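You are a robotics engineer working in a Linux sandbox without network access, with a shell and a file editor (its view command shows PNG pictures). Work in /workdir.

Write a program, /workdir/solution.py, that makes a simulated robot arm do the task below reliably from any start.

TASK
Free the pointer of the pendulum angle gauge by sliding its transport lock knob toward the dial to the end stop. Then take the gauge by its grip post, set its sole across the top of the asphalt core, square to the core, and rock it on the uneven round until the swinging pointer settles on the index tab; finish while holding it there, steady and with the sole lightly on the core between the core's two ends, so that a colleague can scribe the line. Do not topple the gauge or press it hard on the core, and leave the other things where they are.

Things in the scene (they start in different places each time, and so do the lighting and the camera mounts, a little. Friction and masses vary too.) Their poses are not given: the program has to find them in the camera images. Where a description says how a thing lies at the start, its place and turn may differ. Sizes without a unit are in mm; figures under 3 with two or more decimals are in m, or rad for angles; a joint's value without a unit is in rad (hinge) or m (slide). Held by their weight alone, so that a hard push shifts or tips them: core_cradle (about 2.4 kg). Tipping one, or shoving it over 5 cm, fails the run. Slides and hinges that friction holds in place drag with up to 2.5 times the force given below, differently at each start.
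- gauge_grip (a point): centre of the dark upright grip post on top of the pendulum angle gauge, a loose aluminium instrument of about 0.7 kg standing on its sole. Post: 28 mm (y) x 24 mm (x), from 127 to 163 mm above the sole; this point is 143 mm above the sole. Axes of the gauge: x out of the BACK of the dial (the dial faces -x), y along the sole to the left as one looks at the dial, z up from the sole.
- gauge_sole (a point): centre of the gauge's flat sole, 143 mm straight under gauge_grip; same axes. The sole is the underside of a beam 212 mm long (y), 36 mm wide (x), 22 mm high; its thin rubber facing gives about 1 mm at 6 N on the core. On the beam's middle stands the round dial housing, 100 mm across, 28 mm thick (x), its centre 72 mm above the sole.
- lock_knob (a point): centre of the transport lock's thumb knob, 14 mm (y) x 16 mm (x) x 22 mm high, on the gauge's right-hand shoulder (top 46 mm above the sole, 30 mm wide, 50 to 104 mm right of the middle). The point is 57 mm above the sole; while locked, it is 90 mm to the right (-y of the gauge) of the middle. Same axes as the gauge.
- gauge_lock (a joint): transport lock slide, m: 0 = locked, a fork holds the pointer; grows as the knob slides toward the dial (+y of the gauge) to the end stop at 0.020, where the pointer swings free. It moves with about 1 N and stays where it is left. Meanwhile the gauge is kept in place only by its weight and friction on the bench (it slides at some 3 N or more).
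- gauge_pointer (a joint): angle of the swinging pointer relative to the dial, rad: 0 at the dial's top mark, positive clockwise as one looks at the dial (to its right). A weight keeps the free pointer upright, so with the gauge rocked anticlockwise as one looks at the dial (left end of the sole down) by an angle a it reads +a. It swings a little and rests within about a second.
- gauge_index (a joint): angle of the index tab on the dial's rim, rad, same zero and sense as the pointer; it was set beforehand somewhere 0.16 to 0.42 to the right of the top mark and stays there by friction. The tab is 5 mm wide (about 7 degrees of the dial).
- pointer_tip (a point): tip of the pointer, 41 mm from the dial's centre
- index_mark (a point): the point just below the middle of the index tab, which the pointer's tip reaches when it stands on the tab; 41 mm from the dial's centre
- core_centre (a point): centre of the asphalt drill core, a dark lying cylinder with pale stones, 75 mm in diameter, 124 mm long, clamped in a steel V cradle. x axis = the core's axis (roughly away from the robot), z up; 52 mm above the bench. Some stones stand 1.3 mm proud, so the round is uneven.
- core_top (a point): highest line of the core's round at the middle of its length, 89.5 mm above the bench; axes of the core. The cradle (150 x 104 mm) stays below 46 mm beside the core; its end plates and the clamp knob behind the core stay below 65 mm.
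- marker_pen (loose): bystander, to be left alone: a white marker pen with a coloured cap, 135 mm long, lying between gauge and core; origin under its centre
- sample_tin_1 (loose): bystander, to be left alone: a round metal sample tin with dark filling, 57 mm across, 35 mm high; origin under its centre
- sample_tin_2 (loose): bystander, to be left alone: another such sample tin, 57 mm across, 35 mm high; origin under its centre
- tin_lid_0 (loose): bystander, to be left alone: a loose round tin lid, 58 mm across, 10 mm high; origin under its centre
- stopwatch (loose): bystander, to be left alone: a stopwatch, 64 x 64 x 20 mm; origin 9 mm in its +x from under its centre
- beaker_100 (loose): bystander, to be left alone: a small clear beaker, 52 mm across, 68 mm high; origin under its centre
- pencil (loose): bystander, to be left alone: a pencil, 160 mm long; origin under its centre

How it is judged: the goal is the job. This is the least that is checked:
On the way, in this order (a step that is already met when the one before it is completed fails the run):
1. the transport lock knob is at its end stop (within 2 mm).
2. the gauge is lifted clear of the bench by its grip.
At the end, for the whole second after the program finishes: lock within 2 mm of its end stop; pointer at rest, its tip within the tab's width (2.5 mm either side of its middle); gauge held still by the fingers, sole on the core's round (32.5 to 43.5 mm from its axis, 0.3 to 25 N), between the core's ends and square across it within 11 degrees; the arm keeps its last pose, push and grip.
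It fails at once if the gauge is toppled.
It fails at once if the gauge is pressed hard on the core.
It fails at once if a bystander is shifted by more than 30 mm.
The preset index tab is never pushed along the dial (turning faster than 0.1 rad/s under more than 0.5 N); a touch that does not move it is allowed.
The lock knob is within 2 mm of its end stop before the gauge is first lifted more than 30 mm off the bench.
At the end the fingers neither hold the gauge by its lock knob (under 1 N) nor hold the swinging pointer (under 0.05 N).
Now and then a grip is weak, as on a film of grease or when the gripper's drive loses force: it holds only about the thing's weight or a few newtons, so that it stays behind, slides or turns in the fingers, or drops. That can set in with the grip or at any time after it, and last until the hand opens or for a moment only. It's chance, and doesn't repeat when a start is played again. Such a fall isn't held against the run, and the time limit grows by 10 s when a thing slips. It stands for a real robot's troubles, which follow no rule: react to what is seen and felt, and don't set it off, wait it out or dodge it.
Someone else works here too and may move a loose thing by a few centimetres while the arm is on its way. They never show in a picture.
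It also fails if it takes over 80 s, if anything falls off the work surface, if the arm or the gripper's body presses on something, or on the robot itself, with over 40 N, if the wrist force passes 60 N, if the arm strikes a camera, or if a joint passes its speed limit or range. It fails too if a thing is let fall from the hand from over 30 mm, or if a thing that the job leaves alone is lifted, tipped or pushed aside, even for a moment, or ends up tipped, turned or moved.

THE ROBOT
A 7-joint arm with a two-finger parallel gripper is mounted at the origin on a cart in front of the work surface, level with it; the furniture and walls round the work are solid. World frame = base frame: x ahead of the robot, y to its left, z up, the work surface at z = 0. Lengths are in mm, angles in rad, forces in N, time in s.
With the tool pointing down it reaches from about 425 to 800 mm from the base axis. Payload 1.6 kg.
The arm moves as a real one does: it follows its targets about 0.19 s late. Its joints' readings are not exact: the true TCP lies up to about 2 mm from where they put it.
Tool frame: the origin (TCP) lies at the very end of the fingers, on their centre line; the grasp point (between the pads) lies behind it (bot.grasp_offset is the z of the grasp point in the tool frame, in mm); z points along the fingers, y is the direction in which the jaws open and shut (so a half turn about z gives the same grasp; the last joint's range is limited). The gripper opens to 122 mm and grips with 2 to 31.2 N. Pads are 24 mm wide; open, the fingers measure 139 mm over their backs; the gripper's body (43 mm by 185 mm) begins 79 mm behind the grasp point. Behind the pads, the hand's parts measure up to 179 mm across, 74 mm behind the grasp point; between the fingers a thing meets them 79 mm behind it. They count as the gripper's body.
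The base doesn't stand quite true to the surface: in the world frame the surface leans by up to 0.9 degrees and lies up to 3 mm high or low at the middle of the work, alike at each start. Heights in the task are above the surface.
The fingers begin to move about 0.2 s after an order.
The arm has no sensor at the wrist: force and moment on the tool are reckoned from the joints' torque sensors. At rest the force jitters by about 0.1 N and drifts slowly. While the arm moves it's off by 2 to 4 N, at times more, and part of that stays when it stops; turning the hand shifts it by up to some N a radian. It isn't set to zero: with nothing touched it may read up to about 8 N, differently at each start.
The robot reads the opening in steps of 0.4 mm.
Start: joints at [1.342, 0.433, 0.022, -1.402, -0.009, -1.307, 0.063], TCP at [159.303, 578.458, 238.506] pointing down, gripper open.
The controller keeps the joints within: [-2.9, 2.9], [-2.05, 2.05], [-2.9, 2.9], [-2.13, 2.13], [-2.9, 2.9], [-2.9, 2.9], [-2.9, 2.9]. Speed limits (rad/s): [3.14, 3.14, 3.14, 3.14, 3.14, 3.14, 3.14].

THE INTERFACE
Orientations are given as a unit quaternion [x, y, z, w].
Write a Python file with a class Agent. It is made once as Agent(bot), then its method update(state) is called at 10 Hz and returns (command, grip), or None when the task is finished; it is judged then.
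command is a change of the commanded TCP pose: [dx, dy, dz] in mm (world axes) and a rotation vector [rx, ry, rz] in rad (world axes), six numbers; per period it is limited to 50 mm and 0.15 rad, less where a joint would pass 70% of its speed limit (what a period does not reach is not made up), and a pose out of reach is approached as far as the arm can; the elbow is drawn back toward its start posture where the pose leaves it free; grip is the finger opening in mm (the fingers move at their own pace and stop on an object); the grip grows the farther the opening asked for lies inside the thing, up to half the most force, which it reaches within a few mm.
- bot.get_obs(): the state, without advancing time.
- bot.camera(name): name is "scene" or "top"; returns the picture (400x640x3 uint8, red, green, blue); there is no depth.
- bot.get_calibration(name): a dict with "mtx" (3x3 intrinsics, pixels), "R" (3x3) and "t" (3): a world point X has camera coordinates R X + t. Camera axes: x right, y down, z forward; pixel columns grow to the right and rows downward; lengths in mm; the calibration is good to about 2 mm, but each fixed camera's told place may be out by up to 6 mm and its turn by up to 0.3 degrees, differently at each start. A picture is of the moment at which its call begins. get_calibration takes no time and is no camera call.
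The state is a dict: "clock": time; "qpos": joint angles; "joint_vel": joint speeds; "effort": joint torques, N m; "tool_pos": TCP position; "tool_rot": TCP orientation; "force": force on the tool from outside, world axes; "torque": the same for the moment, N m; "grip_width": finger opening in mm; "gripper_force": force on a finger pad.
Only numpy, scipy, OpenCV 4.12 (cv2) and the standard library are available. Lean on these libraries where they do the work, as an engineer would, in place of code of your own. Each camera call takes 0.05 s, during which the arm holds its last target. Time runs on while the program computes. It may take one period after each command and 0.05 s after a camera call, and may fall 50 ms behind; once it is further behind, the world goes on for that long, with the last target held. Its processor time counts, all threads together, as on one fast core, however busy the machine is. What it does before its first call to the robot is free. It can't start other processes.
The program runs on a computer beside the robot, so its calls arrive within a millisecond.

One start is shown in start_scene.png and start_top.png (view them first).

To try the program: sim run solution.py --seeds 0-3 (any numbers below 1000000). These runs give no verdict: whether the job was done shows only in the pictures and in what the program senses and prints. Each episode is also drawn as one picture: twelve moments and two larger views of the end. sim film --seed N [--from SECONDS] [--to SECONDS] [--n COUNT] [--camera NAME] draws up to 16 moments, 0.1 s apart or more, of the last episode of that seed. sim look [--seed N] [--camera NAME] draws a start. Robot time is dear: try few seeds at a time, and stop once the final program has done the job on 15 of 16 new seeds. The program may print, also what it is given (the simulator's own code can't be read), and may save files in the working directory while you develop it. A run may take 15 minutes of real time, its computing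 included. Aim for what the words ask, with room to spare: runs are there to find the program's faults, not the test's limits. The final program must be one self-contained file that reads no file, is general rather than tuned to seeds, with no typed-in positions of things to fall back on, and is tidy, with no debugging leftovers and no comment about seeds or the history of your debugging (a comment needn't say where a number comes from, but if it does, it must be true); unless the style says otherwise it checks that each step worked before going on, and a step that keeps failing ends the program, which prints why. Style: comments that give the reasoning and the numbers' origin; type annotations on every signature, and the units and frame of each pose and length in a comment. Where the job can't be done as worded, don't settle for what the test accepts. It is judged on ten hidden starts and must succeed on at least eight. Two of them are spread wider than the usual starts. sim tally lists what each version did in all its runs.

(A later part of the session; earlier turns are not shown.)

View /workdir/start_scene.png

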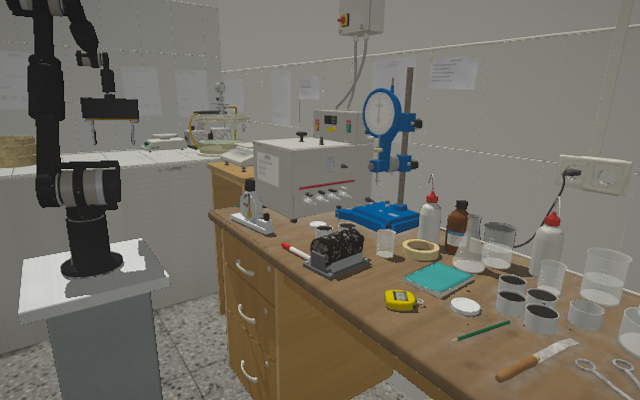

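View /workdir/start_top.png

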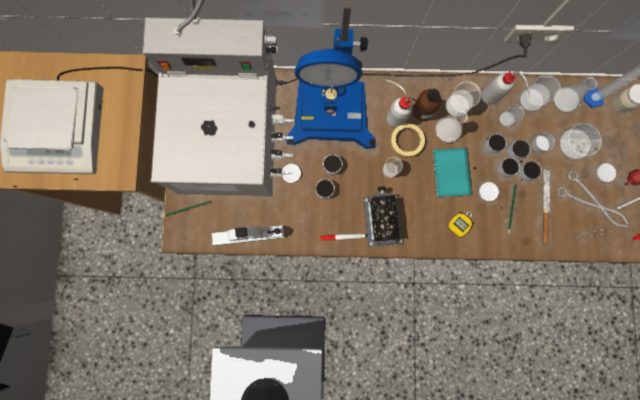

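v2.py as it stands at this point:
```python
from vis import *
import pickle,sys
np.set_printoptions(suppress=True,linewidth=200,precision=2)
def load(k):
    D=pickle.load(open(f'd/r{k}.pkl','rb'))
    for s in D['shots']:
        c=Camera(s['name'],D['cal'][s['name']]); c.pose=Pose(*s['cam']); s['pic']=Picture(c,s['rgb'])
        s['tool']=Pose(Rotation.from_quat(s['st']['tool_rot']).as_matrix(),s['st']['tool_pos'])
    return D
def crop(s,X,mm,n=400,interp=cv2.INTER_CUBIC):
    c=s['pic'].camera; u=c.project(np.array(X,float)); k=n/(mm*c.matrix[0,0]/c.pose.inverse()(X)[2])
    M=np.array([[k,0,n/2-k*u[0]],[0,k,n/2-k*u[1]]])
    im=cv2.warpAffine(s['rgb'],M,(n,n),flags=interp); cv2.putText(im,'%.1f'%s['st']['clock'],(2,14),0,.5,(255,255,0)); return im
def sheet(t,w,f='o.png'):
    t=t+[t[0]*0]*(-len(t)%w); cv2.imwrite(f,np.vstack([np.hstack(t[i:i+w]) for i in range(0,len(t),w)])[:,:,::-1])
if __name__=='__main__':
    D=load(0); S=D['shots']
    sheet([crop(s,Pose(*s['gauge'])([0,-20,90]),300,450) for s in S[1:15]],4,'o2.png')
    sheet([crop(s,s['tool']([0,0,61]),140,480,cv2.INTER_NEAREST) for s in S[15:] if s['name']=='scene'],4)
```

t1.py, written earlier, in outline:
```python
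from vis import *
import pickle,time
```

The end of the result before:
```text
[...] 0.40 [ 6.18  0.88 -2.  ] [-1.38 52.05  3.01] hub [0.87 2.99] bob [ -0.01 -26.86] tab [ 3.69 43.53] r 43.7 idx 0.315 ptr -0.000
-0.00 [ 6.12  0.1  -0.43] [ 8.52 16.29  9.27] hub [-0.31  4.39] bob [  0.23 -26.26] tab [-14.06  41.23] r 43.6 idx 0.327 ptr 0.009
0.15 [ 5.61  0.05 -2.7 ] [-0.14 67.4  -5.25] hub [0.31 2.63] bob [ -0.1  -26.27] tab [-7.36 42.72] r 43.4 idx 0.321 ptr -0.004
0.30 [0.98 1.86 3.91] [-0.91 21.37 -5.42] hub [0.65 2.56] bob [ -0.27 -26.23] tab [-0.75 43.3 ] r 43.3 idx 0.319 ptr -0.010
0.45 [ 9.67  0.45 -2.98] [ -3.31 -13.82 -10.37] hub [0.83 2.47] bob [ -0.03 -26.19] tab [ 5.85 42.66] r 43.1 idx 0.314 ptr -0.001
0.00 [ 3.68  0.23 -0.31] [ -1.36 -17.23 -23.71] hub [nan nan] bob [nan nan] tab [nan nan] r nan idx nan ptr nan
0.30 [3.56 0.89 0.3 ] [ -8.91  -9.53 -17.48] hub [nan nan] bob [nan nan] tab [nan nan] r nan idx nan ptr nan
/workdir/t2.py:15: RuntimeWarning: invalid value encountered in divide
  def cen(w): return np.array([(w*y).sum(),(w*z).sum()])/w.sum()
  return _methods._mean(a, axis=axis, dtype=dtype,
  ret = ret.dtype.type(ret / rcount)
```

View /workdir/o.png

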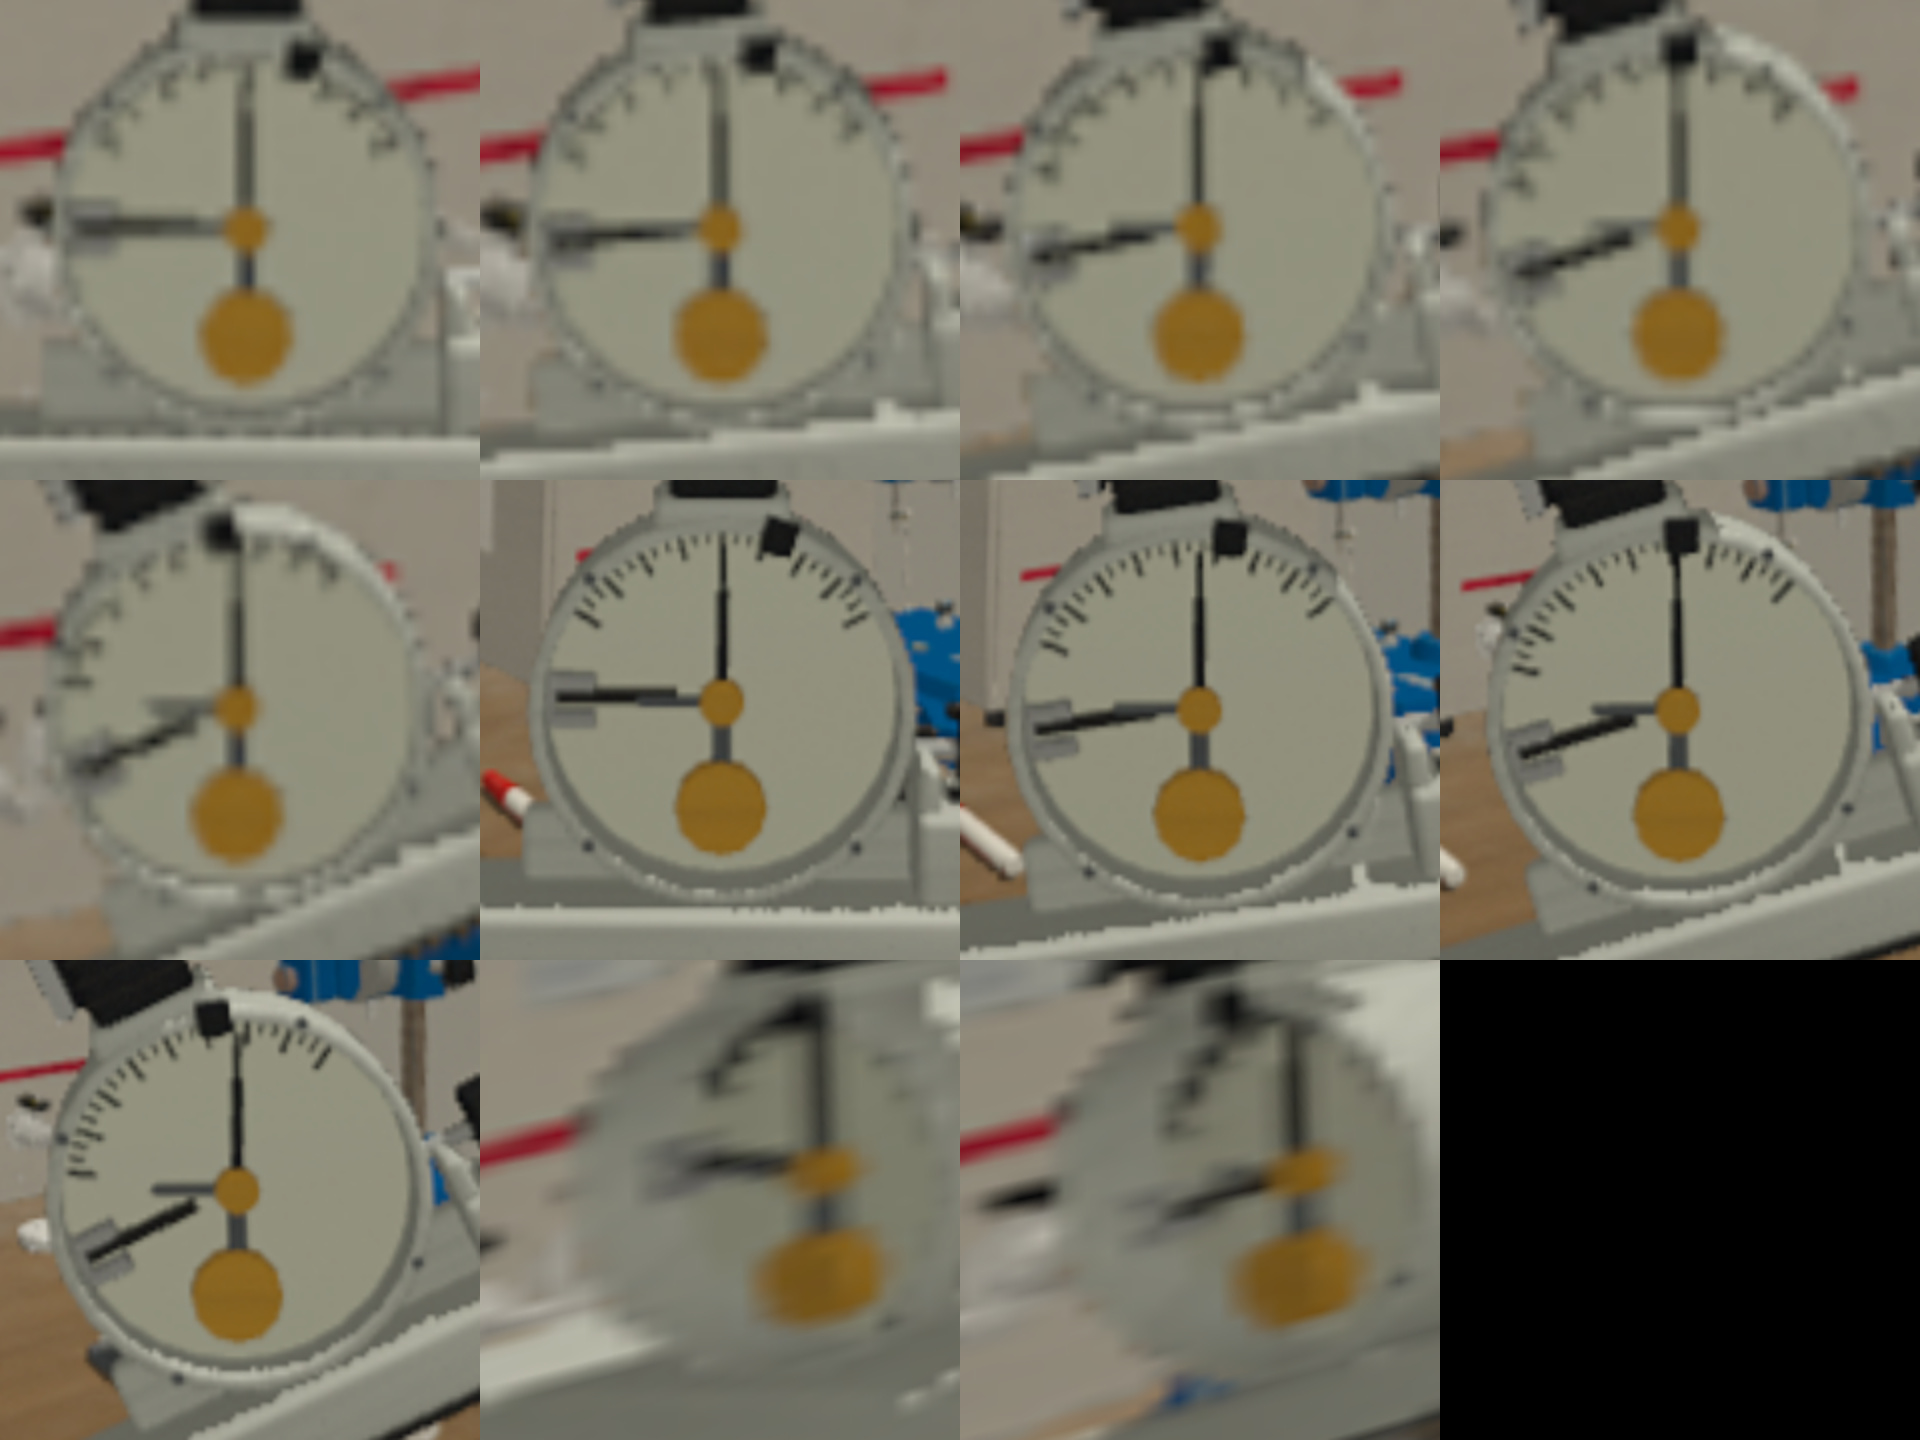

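```bash
cd /workdir; for s in $(seq 100 129); do sim look --seed $s --camera top >/dev/null; done; ls pics | head -5; python3 - <<'E'
import cv2,glob,numpy as np
f=sorted(glob.glob('pics/look_1[0-9][0-9]*'))
t=[cv2.resize(cv2.imread(x)[130:280,160:480],None,fx=1.25,fy=1.25,interpolation=cv2.INTER_CUBIC) for x in f]
cv2.imwrite('o.png',np.vstack([np.hstack(t[i:i+5]) for i in range(0,30,5)]))
E
```

View /workdir/o.png

```text
film_10_1.png
film_9_3.png
look_1.png
look_10.png
look_11.png
Traceback (most recent call last):
  File "<stdin>", line 4, in <module>
ValueError: need at least one array to concatenate
```

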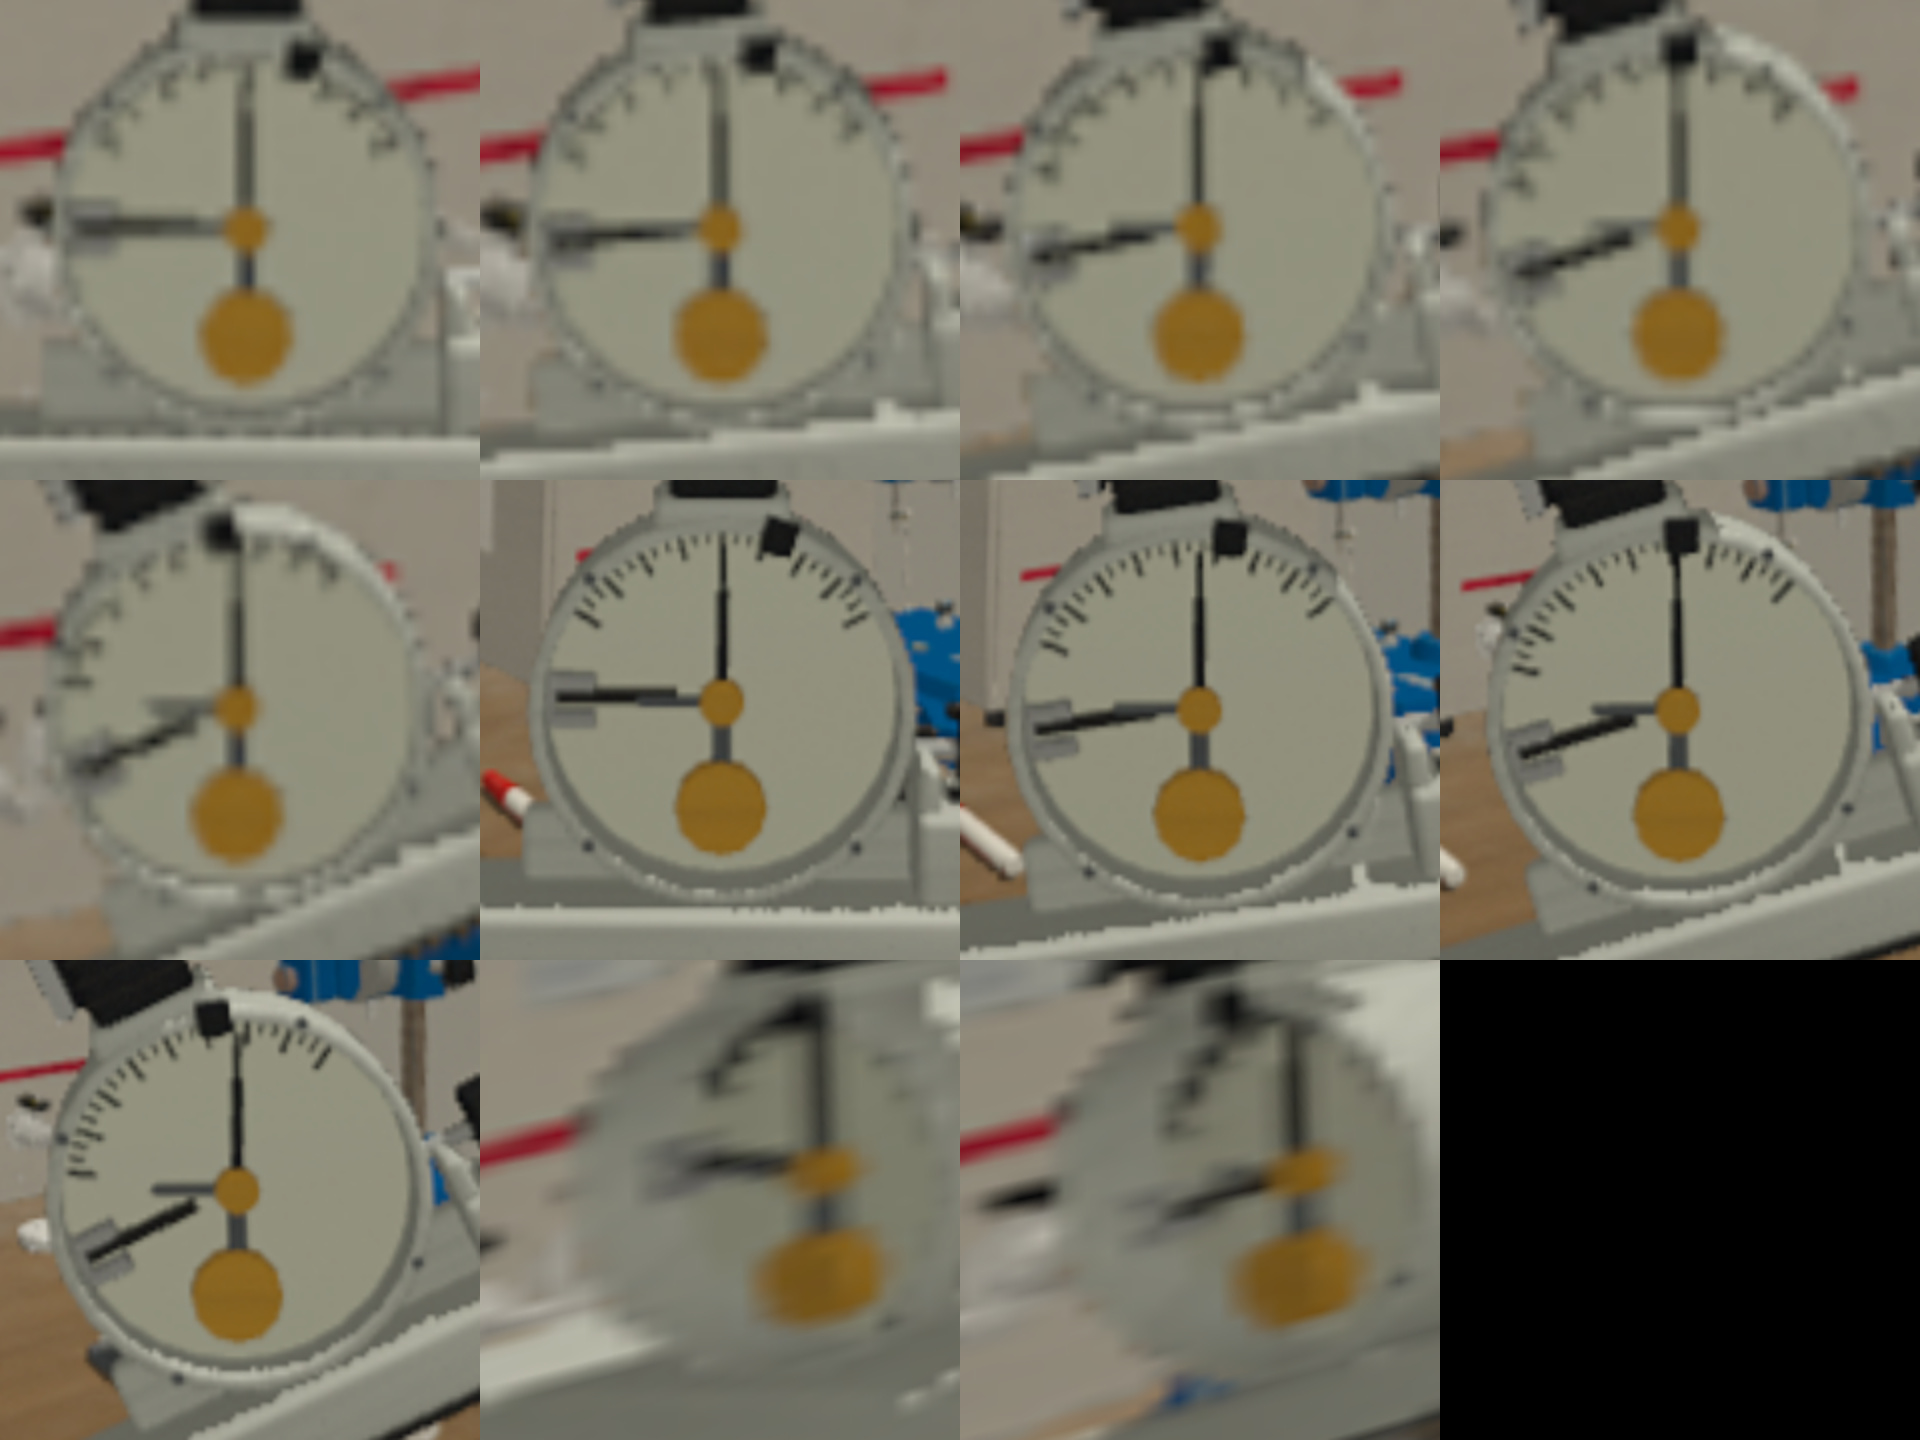

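```bash
cd /workdir; python3 - <<'E'
import cv2,glob,numpy as np
f=[f'pics/look_{i}.png' for i in range(2,32)]
t=[cv2.resize(cv2.imread(x)[130:280,160:480],None,fx=1.25,fy=1.25,interpolation=cv2.INTER_CUBIC) for x in f]
cv2.imwrite('o.png',np.vstack([np.hstack(t[i:i+5]) for i in range(0,30,5)]))
E
```

View /workdir/o.png

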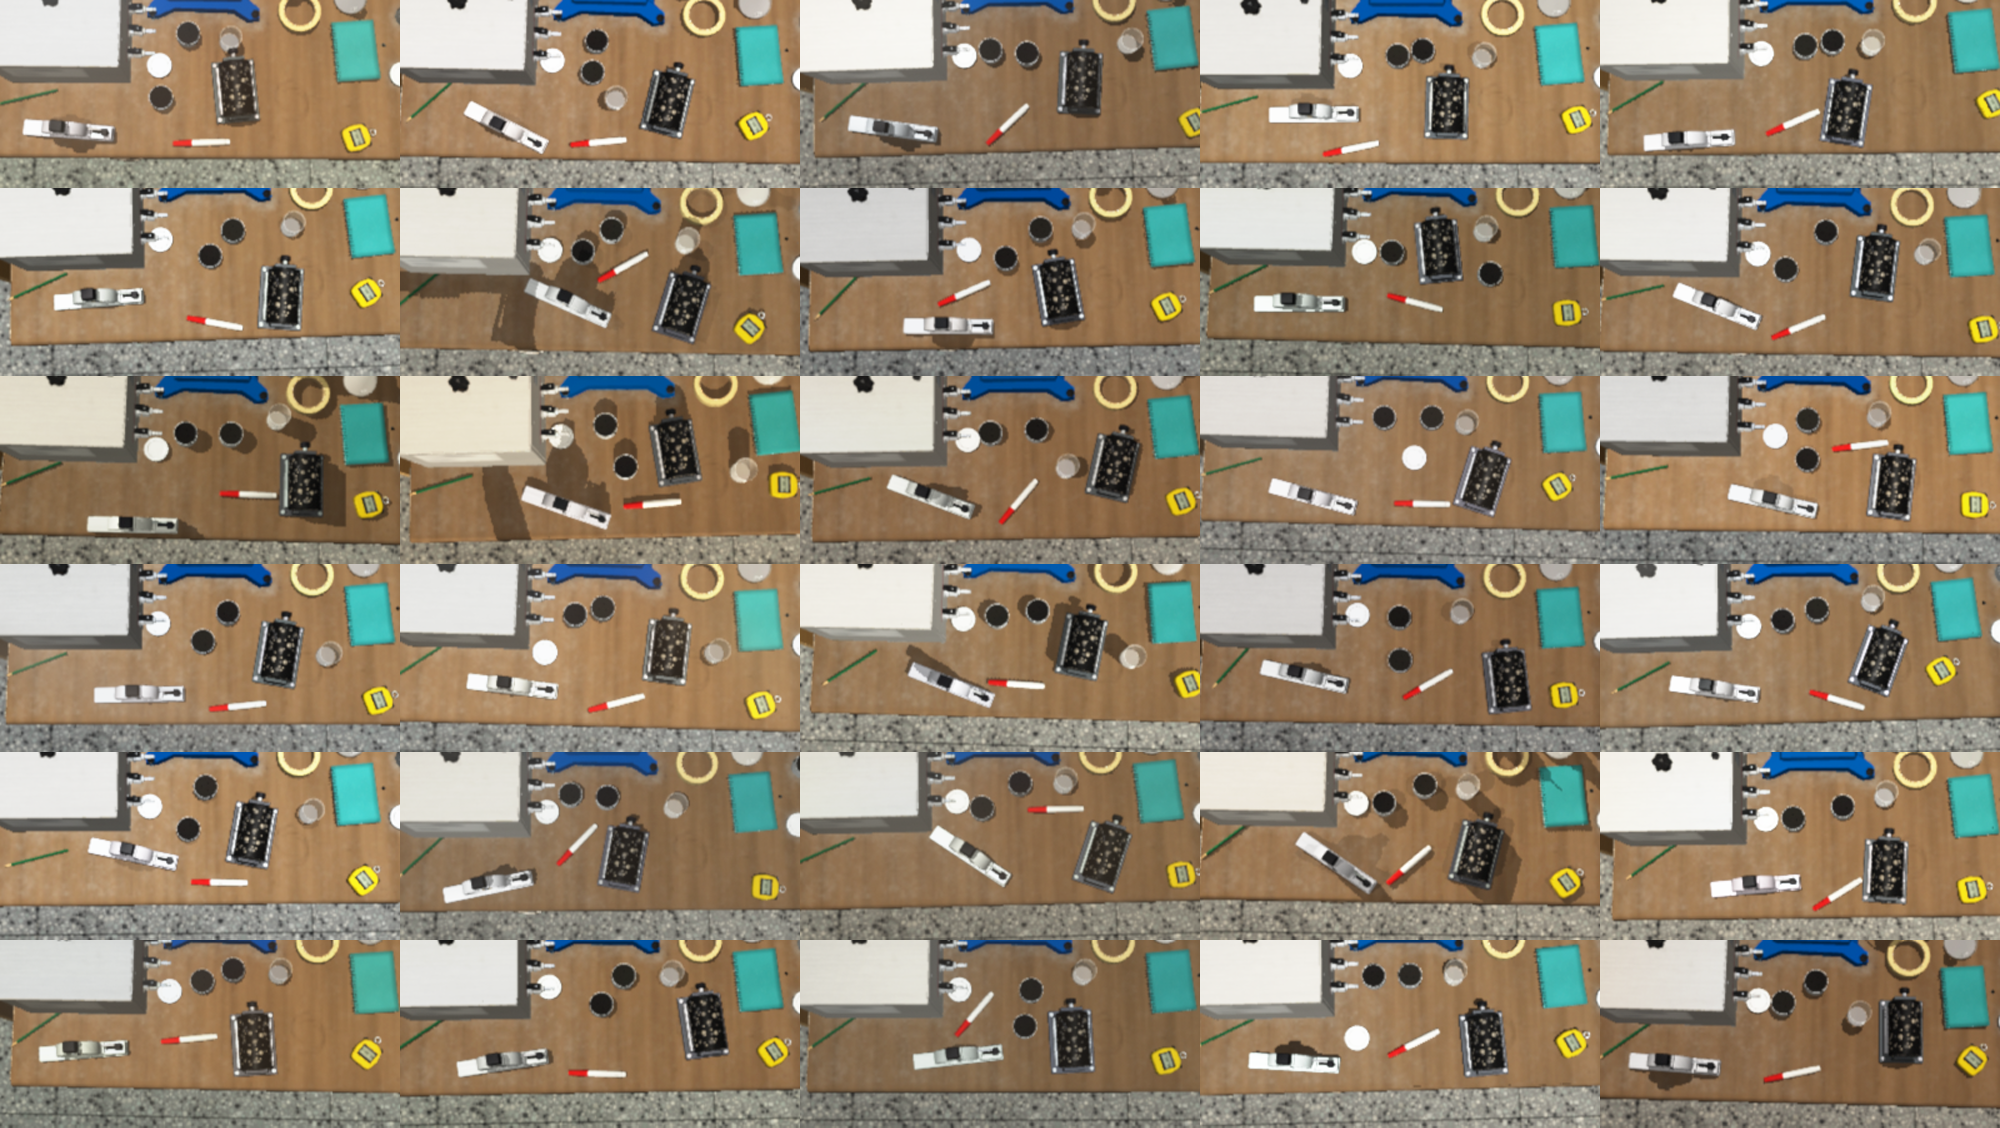

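```bash
cd /workdir; cat >> vis.py <<'E'


def choose_seat(bench: BenchMap, core: Pose) -> Pose:
    """World frame, like the core's, under the spot where the sole's dipping left end has most room.

    That end comes down to 43 mm, so of the bystanders only the beaker reaches it. The
    beaker is pale; thin things (the pen) and dark ones (the tins) are filtered out.
    """
    pale = (bench.layer("wood", 50) < 0.8) & (bench.layer("dark", 50) < 0.5)
    pale &= core.inverse()(np.dstack([bench.GRID, np.zeros(pale.shape)]))[..., 1] > 58  # beside the cradle
    pale = cv2.morphologyEx(pale.astype(np.uint8), cv2.MORPH_CLOSE, np.ones((2, 2), np.uint8), anchor=(0, 0))
    pale = cv2.morphologyEx(pale, cv2.MORPH_OPEN, cv2.getStructuringElement(cv2.MORPH_ELLIPSE, (9, 9)))
    things = bench.GRID[pale > 0]
    bench.pale = pale

    def merit(along: float, skew: float) -> float:
        seat = core @ frame((along, 0, 0), (0, 0, skew))
        x, y, _ = seat.inverse()(np.c_[things, np.zeros(len(things))]).T
        # Signed distance to the strip swept by the sole: 36 mm wide, out to 121 mm on the left.
        room = np.maximum(np.abs(x) - 18, y - 121).min(initial=22.0)
        return room - 0.1 * abs(along + 2) - 50 * abs(skew)

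    # 42 mm keeps the whole width of the sole on the core; 0.07 rad is a third of the allowed skew.
    options = [(along, skew) for along in range(-42, 43, 6) for skew in (-0.07, 0.0, 0.07)]
    along, skew = max(options, key=lambda option: merit(*option))
    return core @ frame((along, 0, 0), (0, 0, skew))


def measure_slide(picture: Picture, gauge: Pose) -> float:
    """How far (mm) the lock knob has slid, from the top picture of the gauge at gauge (world)."""
    ys = np.arange(-102.0, -54.0, 0.5)
    # Sampled on both sides of the dark slot, where only the wider knob is dark.
    points = [[[x, y, 58] for y in ys] for x in (-6, 6)]
    profile = picture.sample(picture.camera.project(gauge(points))).mean(axis=(0, 2))
    dark = ((profile.min() + np.percentile(profile, 70)) / 2 - profile).clip(0)
    return float(dark @ ys / (dark.sum() + 1e-9) - KNOB_LOCKED_Y)
E
cat > t3.py <<'E'
from v2 import *
from t1 import draw
cal=pickle.load(open('d/s0.pkl','rb'))['ctop']; T=[]
for i in range(2,32):
    im=cv2.imread(f'pics/look_{i}.png')[:,:,::-1].copy(); P=Picture(Camera('top',cal),im); m=BenchMap(P)
    g,s=m.search(GAUGE_LOOK); c,s2=m.search(CORE_LOOK)
    g1,sh=fit_pose([(P,gauge_model('top',0))],g,[8,8,.1,.001,.001,.1],[],[2,0,0])
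    c1,sh3=fit_pose([(P,CRADLE)],c,[8,8,.1,.001,.001,.1],[],[2,1,0,0])
    seat=choose_seat(m,c1); r=c1.inverse()@seat
    print(i+98,np.r_[g1.pos[:2],g1.yaw,s,sh,measure_slide(P,g1)],np.r_[c1.pos[:2],c1.yaw,s2,sh3],np.r_[r.pos[0],r.yaw])
    im=cv2.resize(im,None,fx=3,fy=3,interpolation=cv2.INTER_CUBIC)
    for q in P.camera.project(np.c_[m.GRID[m.pale>0],np.full(m.pale.sum(),50)]): cv2.circle(im,tuple((q*3+1).astype(int)),0,(255,0,0),-1)
    cv2.polylines(im,[(P.camera.project(seat([[-18,-90,60],[18,-90,60],[18,121,60],[-18,121,60]]))*3+1).astype(np.int32)],True,(0,255,0))
    u=(P.camera.project(c1([0,50,50]))*3).astype(int); T.append(im[u[1]-130:u[1]+130,u[0]-160:u[0]+160])
sheet(T,6)
D=load(0)
for s in D['shots'][1:9]:
    if s['name']=='top':
        g,_=fit_pose([(s['pic'],gauge_model('top',0))],Pose(*s['gauge']),[8,8,.1,.001,.001,.1],[],[4,0,0]); print(s['st']['clock'],measure_slide(s['pic'],g))
def tri(cs,us):
    A=[];b=[]
    for c,u in zip(cs,us):
        o=-c['R'].T@c['t']; r=c['R'].T@np.linalg.solve(c['mtx'],[*u,1]); r/=np.linalg.norm(r); M=np.eye(3)-np.outer(r,r); A.append(M); b.append(M@o)
    return np.linalg.lstsq(np.vstack(A),np.concatenate(b))[0]
c=D['cal']; print('press dial',tri([c['scene'],c['top']],[(379,106),(329,72)]))
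E
python3 t3.py
```

View /workdir/o.png

```text
100 [494.51 173.27  -0.07   0.76   0.82   0.66] [ 572.23 -218.31    0.1     0.89    0.64] [0. 0.]
101 [502.1   87.18  -0.46   0.89   0.98   2.89] [ 561.41 -294.07   -0.25    0.95    0.97] [42. -0.]
102 [ 664.89 -117.4     0.03    0.83    0.34   19.89] [ 591.84 -322.92   -0.06    0.94    0.61] [ 0. -0.]
103 [531.65  70.1    0.01   0.85   0.94   0.97] [ 550.8  -244.04   -0.03    0.95    1.  ] [ 0. -0.]
104 [471.77 125.84   0.07   0.85   0.88   3.4 ] [ 538.44 -242.78   -0.16    0.92    1.  ] [ 0. -0.]
105 [539.82 105.77   0.08   0.87   0.87   1.09] [ 544.98 -325.3    -0.07    0.94    1.  ] [0. 0.]
106 [531.33 -55.45  -0.41   0.82   0.89  -0.08] [ 522.71 -327.08   -0.31    0.95    1.  ] [0. 0.]
107 [476.79  -7.71  -0.     0.98   0.93  -1.68] [ 544.29 -273.69    0.17    0.96    0.64] [0. 0.]
108 [528.65 106.42   0.     0.85   0.91  -0.23] [ 657.16 -224.04    0.1     0.95    1.  ] [0. 0.]
109 [523.31  63.6   -0.38   0.81   0.89  -1.35] [ 616.36 -312.15   -0.13    0.94    1.  ] [ 0. -0.]
110 [451.56  25.08  -0.02   0.94   0.9    0.69] [ 532.05 -374.35   -0.03    0.93    0.65] [ 0. -0.]
111 [492.41 -51.36  -0.33   0.88   0.95   1.02] [ 624.46 -313.01    0.16    0.95    1.  ] [ 0. -0.]
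112 [517.89  32.32  -0.35   0.85   0.9    0.08] [ 589.68 -402.37   -0.24    0.95    1.  ] [36. -0.]
113 [515.91  70.12  -0.26   0.84   0.89   2.9 ] [ 556.83 -329.14   -0.31    0.93    1.  ] [0. 0.]
114 [507.32 -67.41  -0.22   0.86   0.99  -0.42] [ 542.52 -350.88   -0.12    0.94    1.  ] [ 0. -0.]
115 [494.94  11.7    0.02   0.87   0.99  -0.66] [ 591.81 -319.67   -0.17    0.95    1.  ] [0. 0.]
116 [513.64  72.97  -0.11   0.84   0.99   0.77] [ 598.1  -292.92   -0.12    0.87    1.  ] [ 0. -0.]
117 [517.15 -15.27  -0.37   0.91   0.9    2.17] [ 611.49 -327.97   -0.21    0.94    1.  ] [ 0. -0.]
118 [536.16  91.94  -0.22   0.87   0.97   2.07] [ 528.44 -386.47    0.1     0.95    1.  ] [ 0. -0.]
119 [665.39 -88.11   0.24   0.8    0.39   6.2 ] [ 577.76 -320.     -0.36    0.93    1.  ] [0. 0.]
120 [561.35  24.7   -0.2    0.84   1.     1.24] [ 610.25 -256.8    -0.18    0.94    1.  ] [ 0. -0.]
121 [484.58 126.99   0.21   0.85   0.94   1.45] [ 553.64 -188.44   -0.18    0.95    1.  ] [ 0. -0.]
122 [557.12 -62.15  -0.58   0.8    1.    -0.4 ] [ 557.76 -376.52   -0.33    0.91    1.  ] [0. 0.]
123 [540.55  17.79  -0.59   0.94   0.96   1.39] [ 547.34 -310.48   -0.26    0.94    0.63] [0. 0.]
124 [487.52 -25.34   0.1    0.84   0.92  -0.7 ] [ 523.29 -336.18   -0.06    0.92    1.  ] [0. 0.]
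125 [539.26 145.45   0.08   0.85   0.79  -1.32] [ 558.76 -259.97    0.06    0.88    1.  ] [0. 0.]
126 [512.28  95.58   0.15   0.94   0.9   -1.02] [ 602.49 -378.85    0.14    0.95    1.  ] [ 0. -0.]
127 [525.69 -31.38   0.12   0.82   0.93  -0.57] [ 565.21 -302.64    0.05    0.94    1.  ] [ 0. -0.]
128 [511.26 115.54  -0.06   0.81   0.92   0.65] [ 558.71 -331.51    0.09    0.95    1.  ] [0. 0.]
129 [509.11 160.7   -0.07   0.87   0.97   0.55] [ 589.54 -374.14   -0.01    0.95    1.  ] [-42.   0.]
4.0333 2.143690202088351
7.425 32.82234081450566
10.525 -4.582298982200243
13.525 21.346638114584593
press dial [ 817.41 -175.88  378.83]
```

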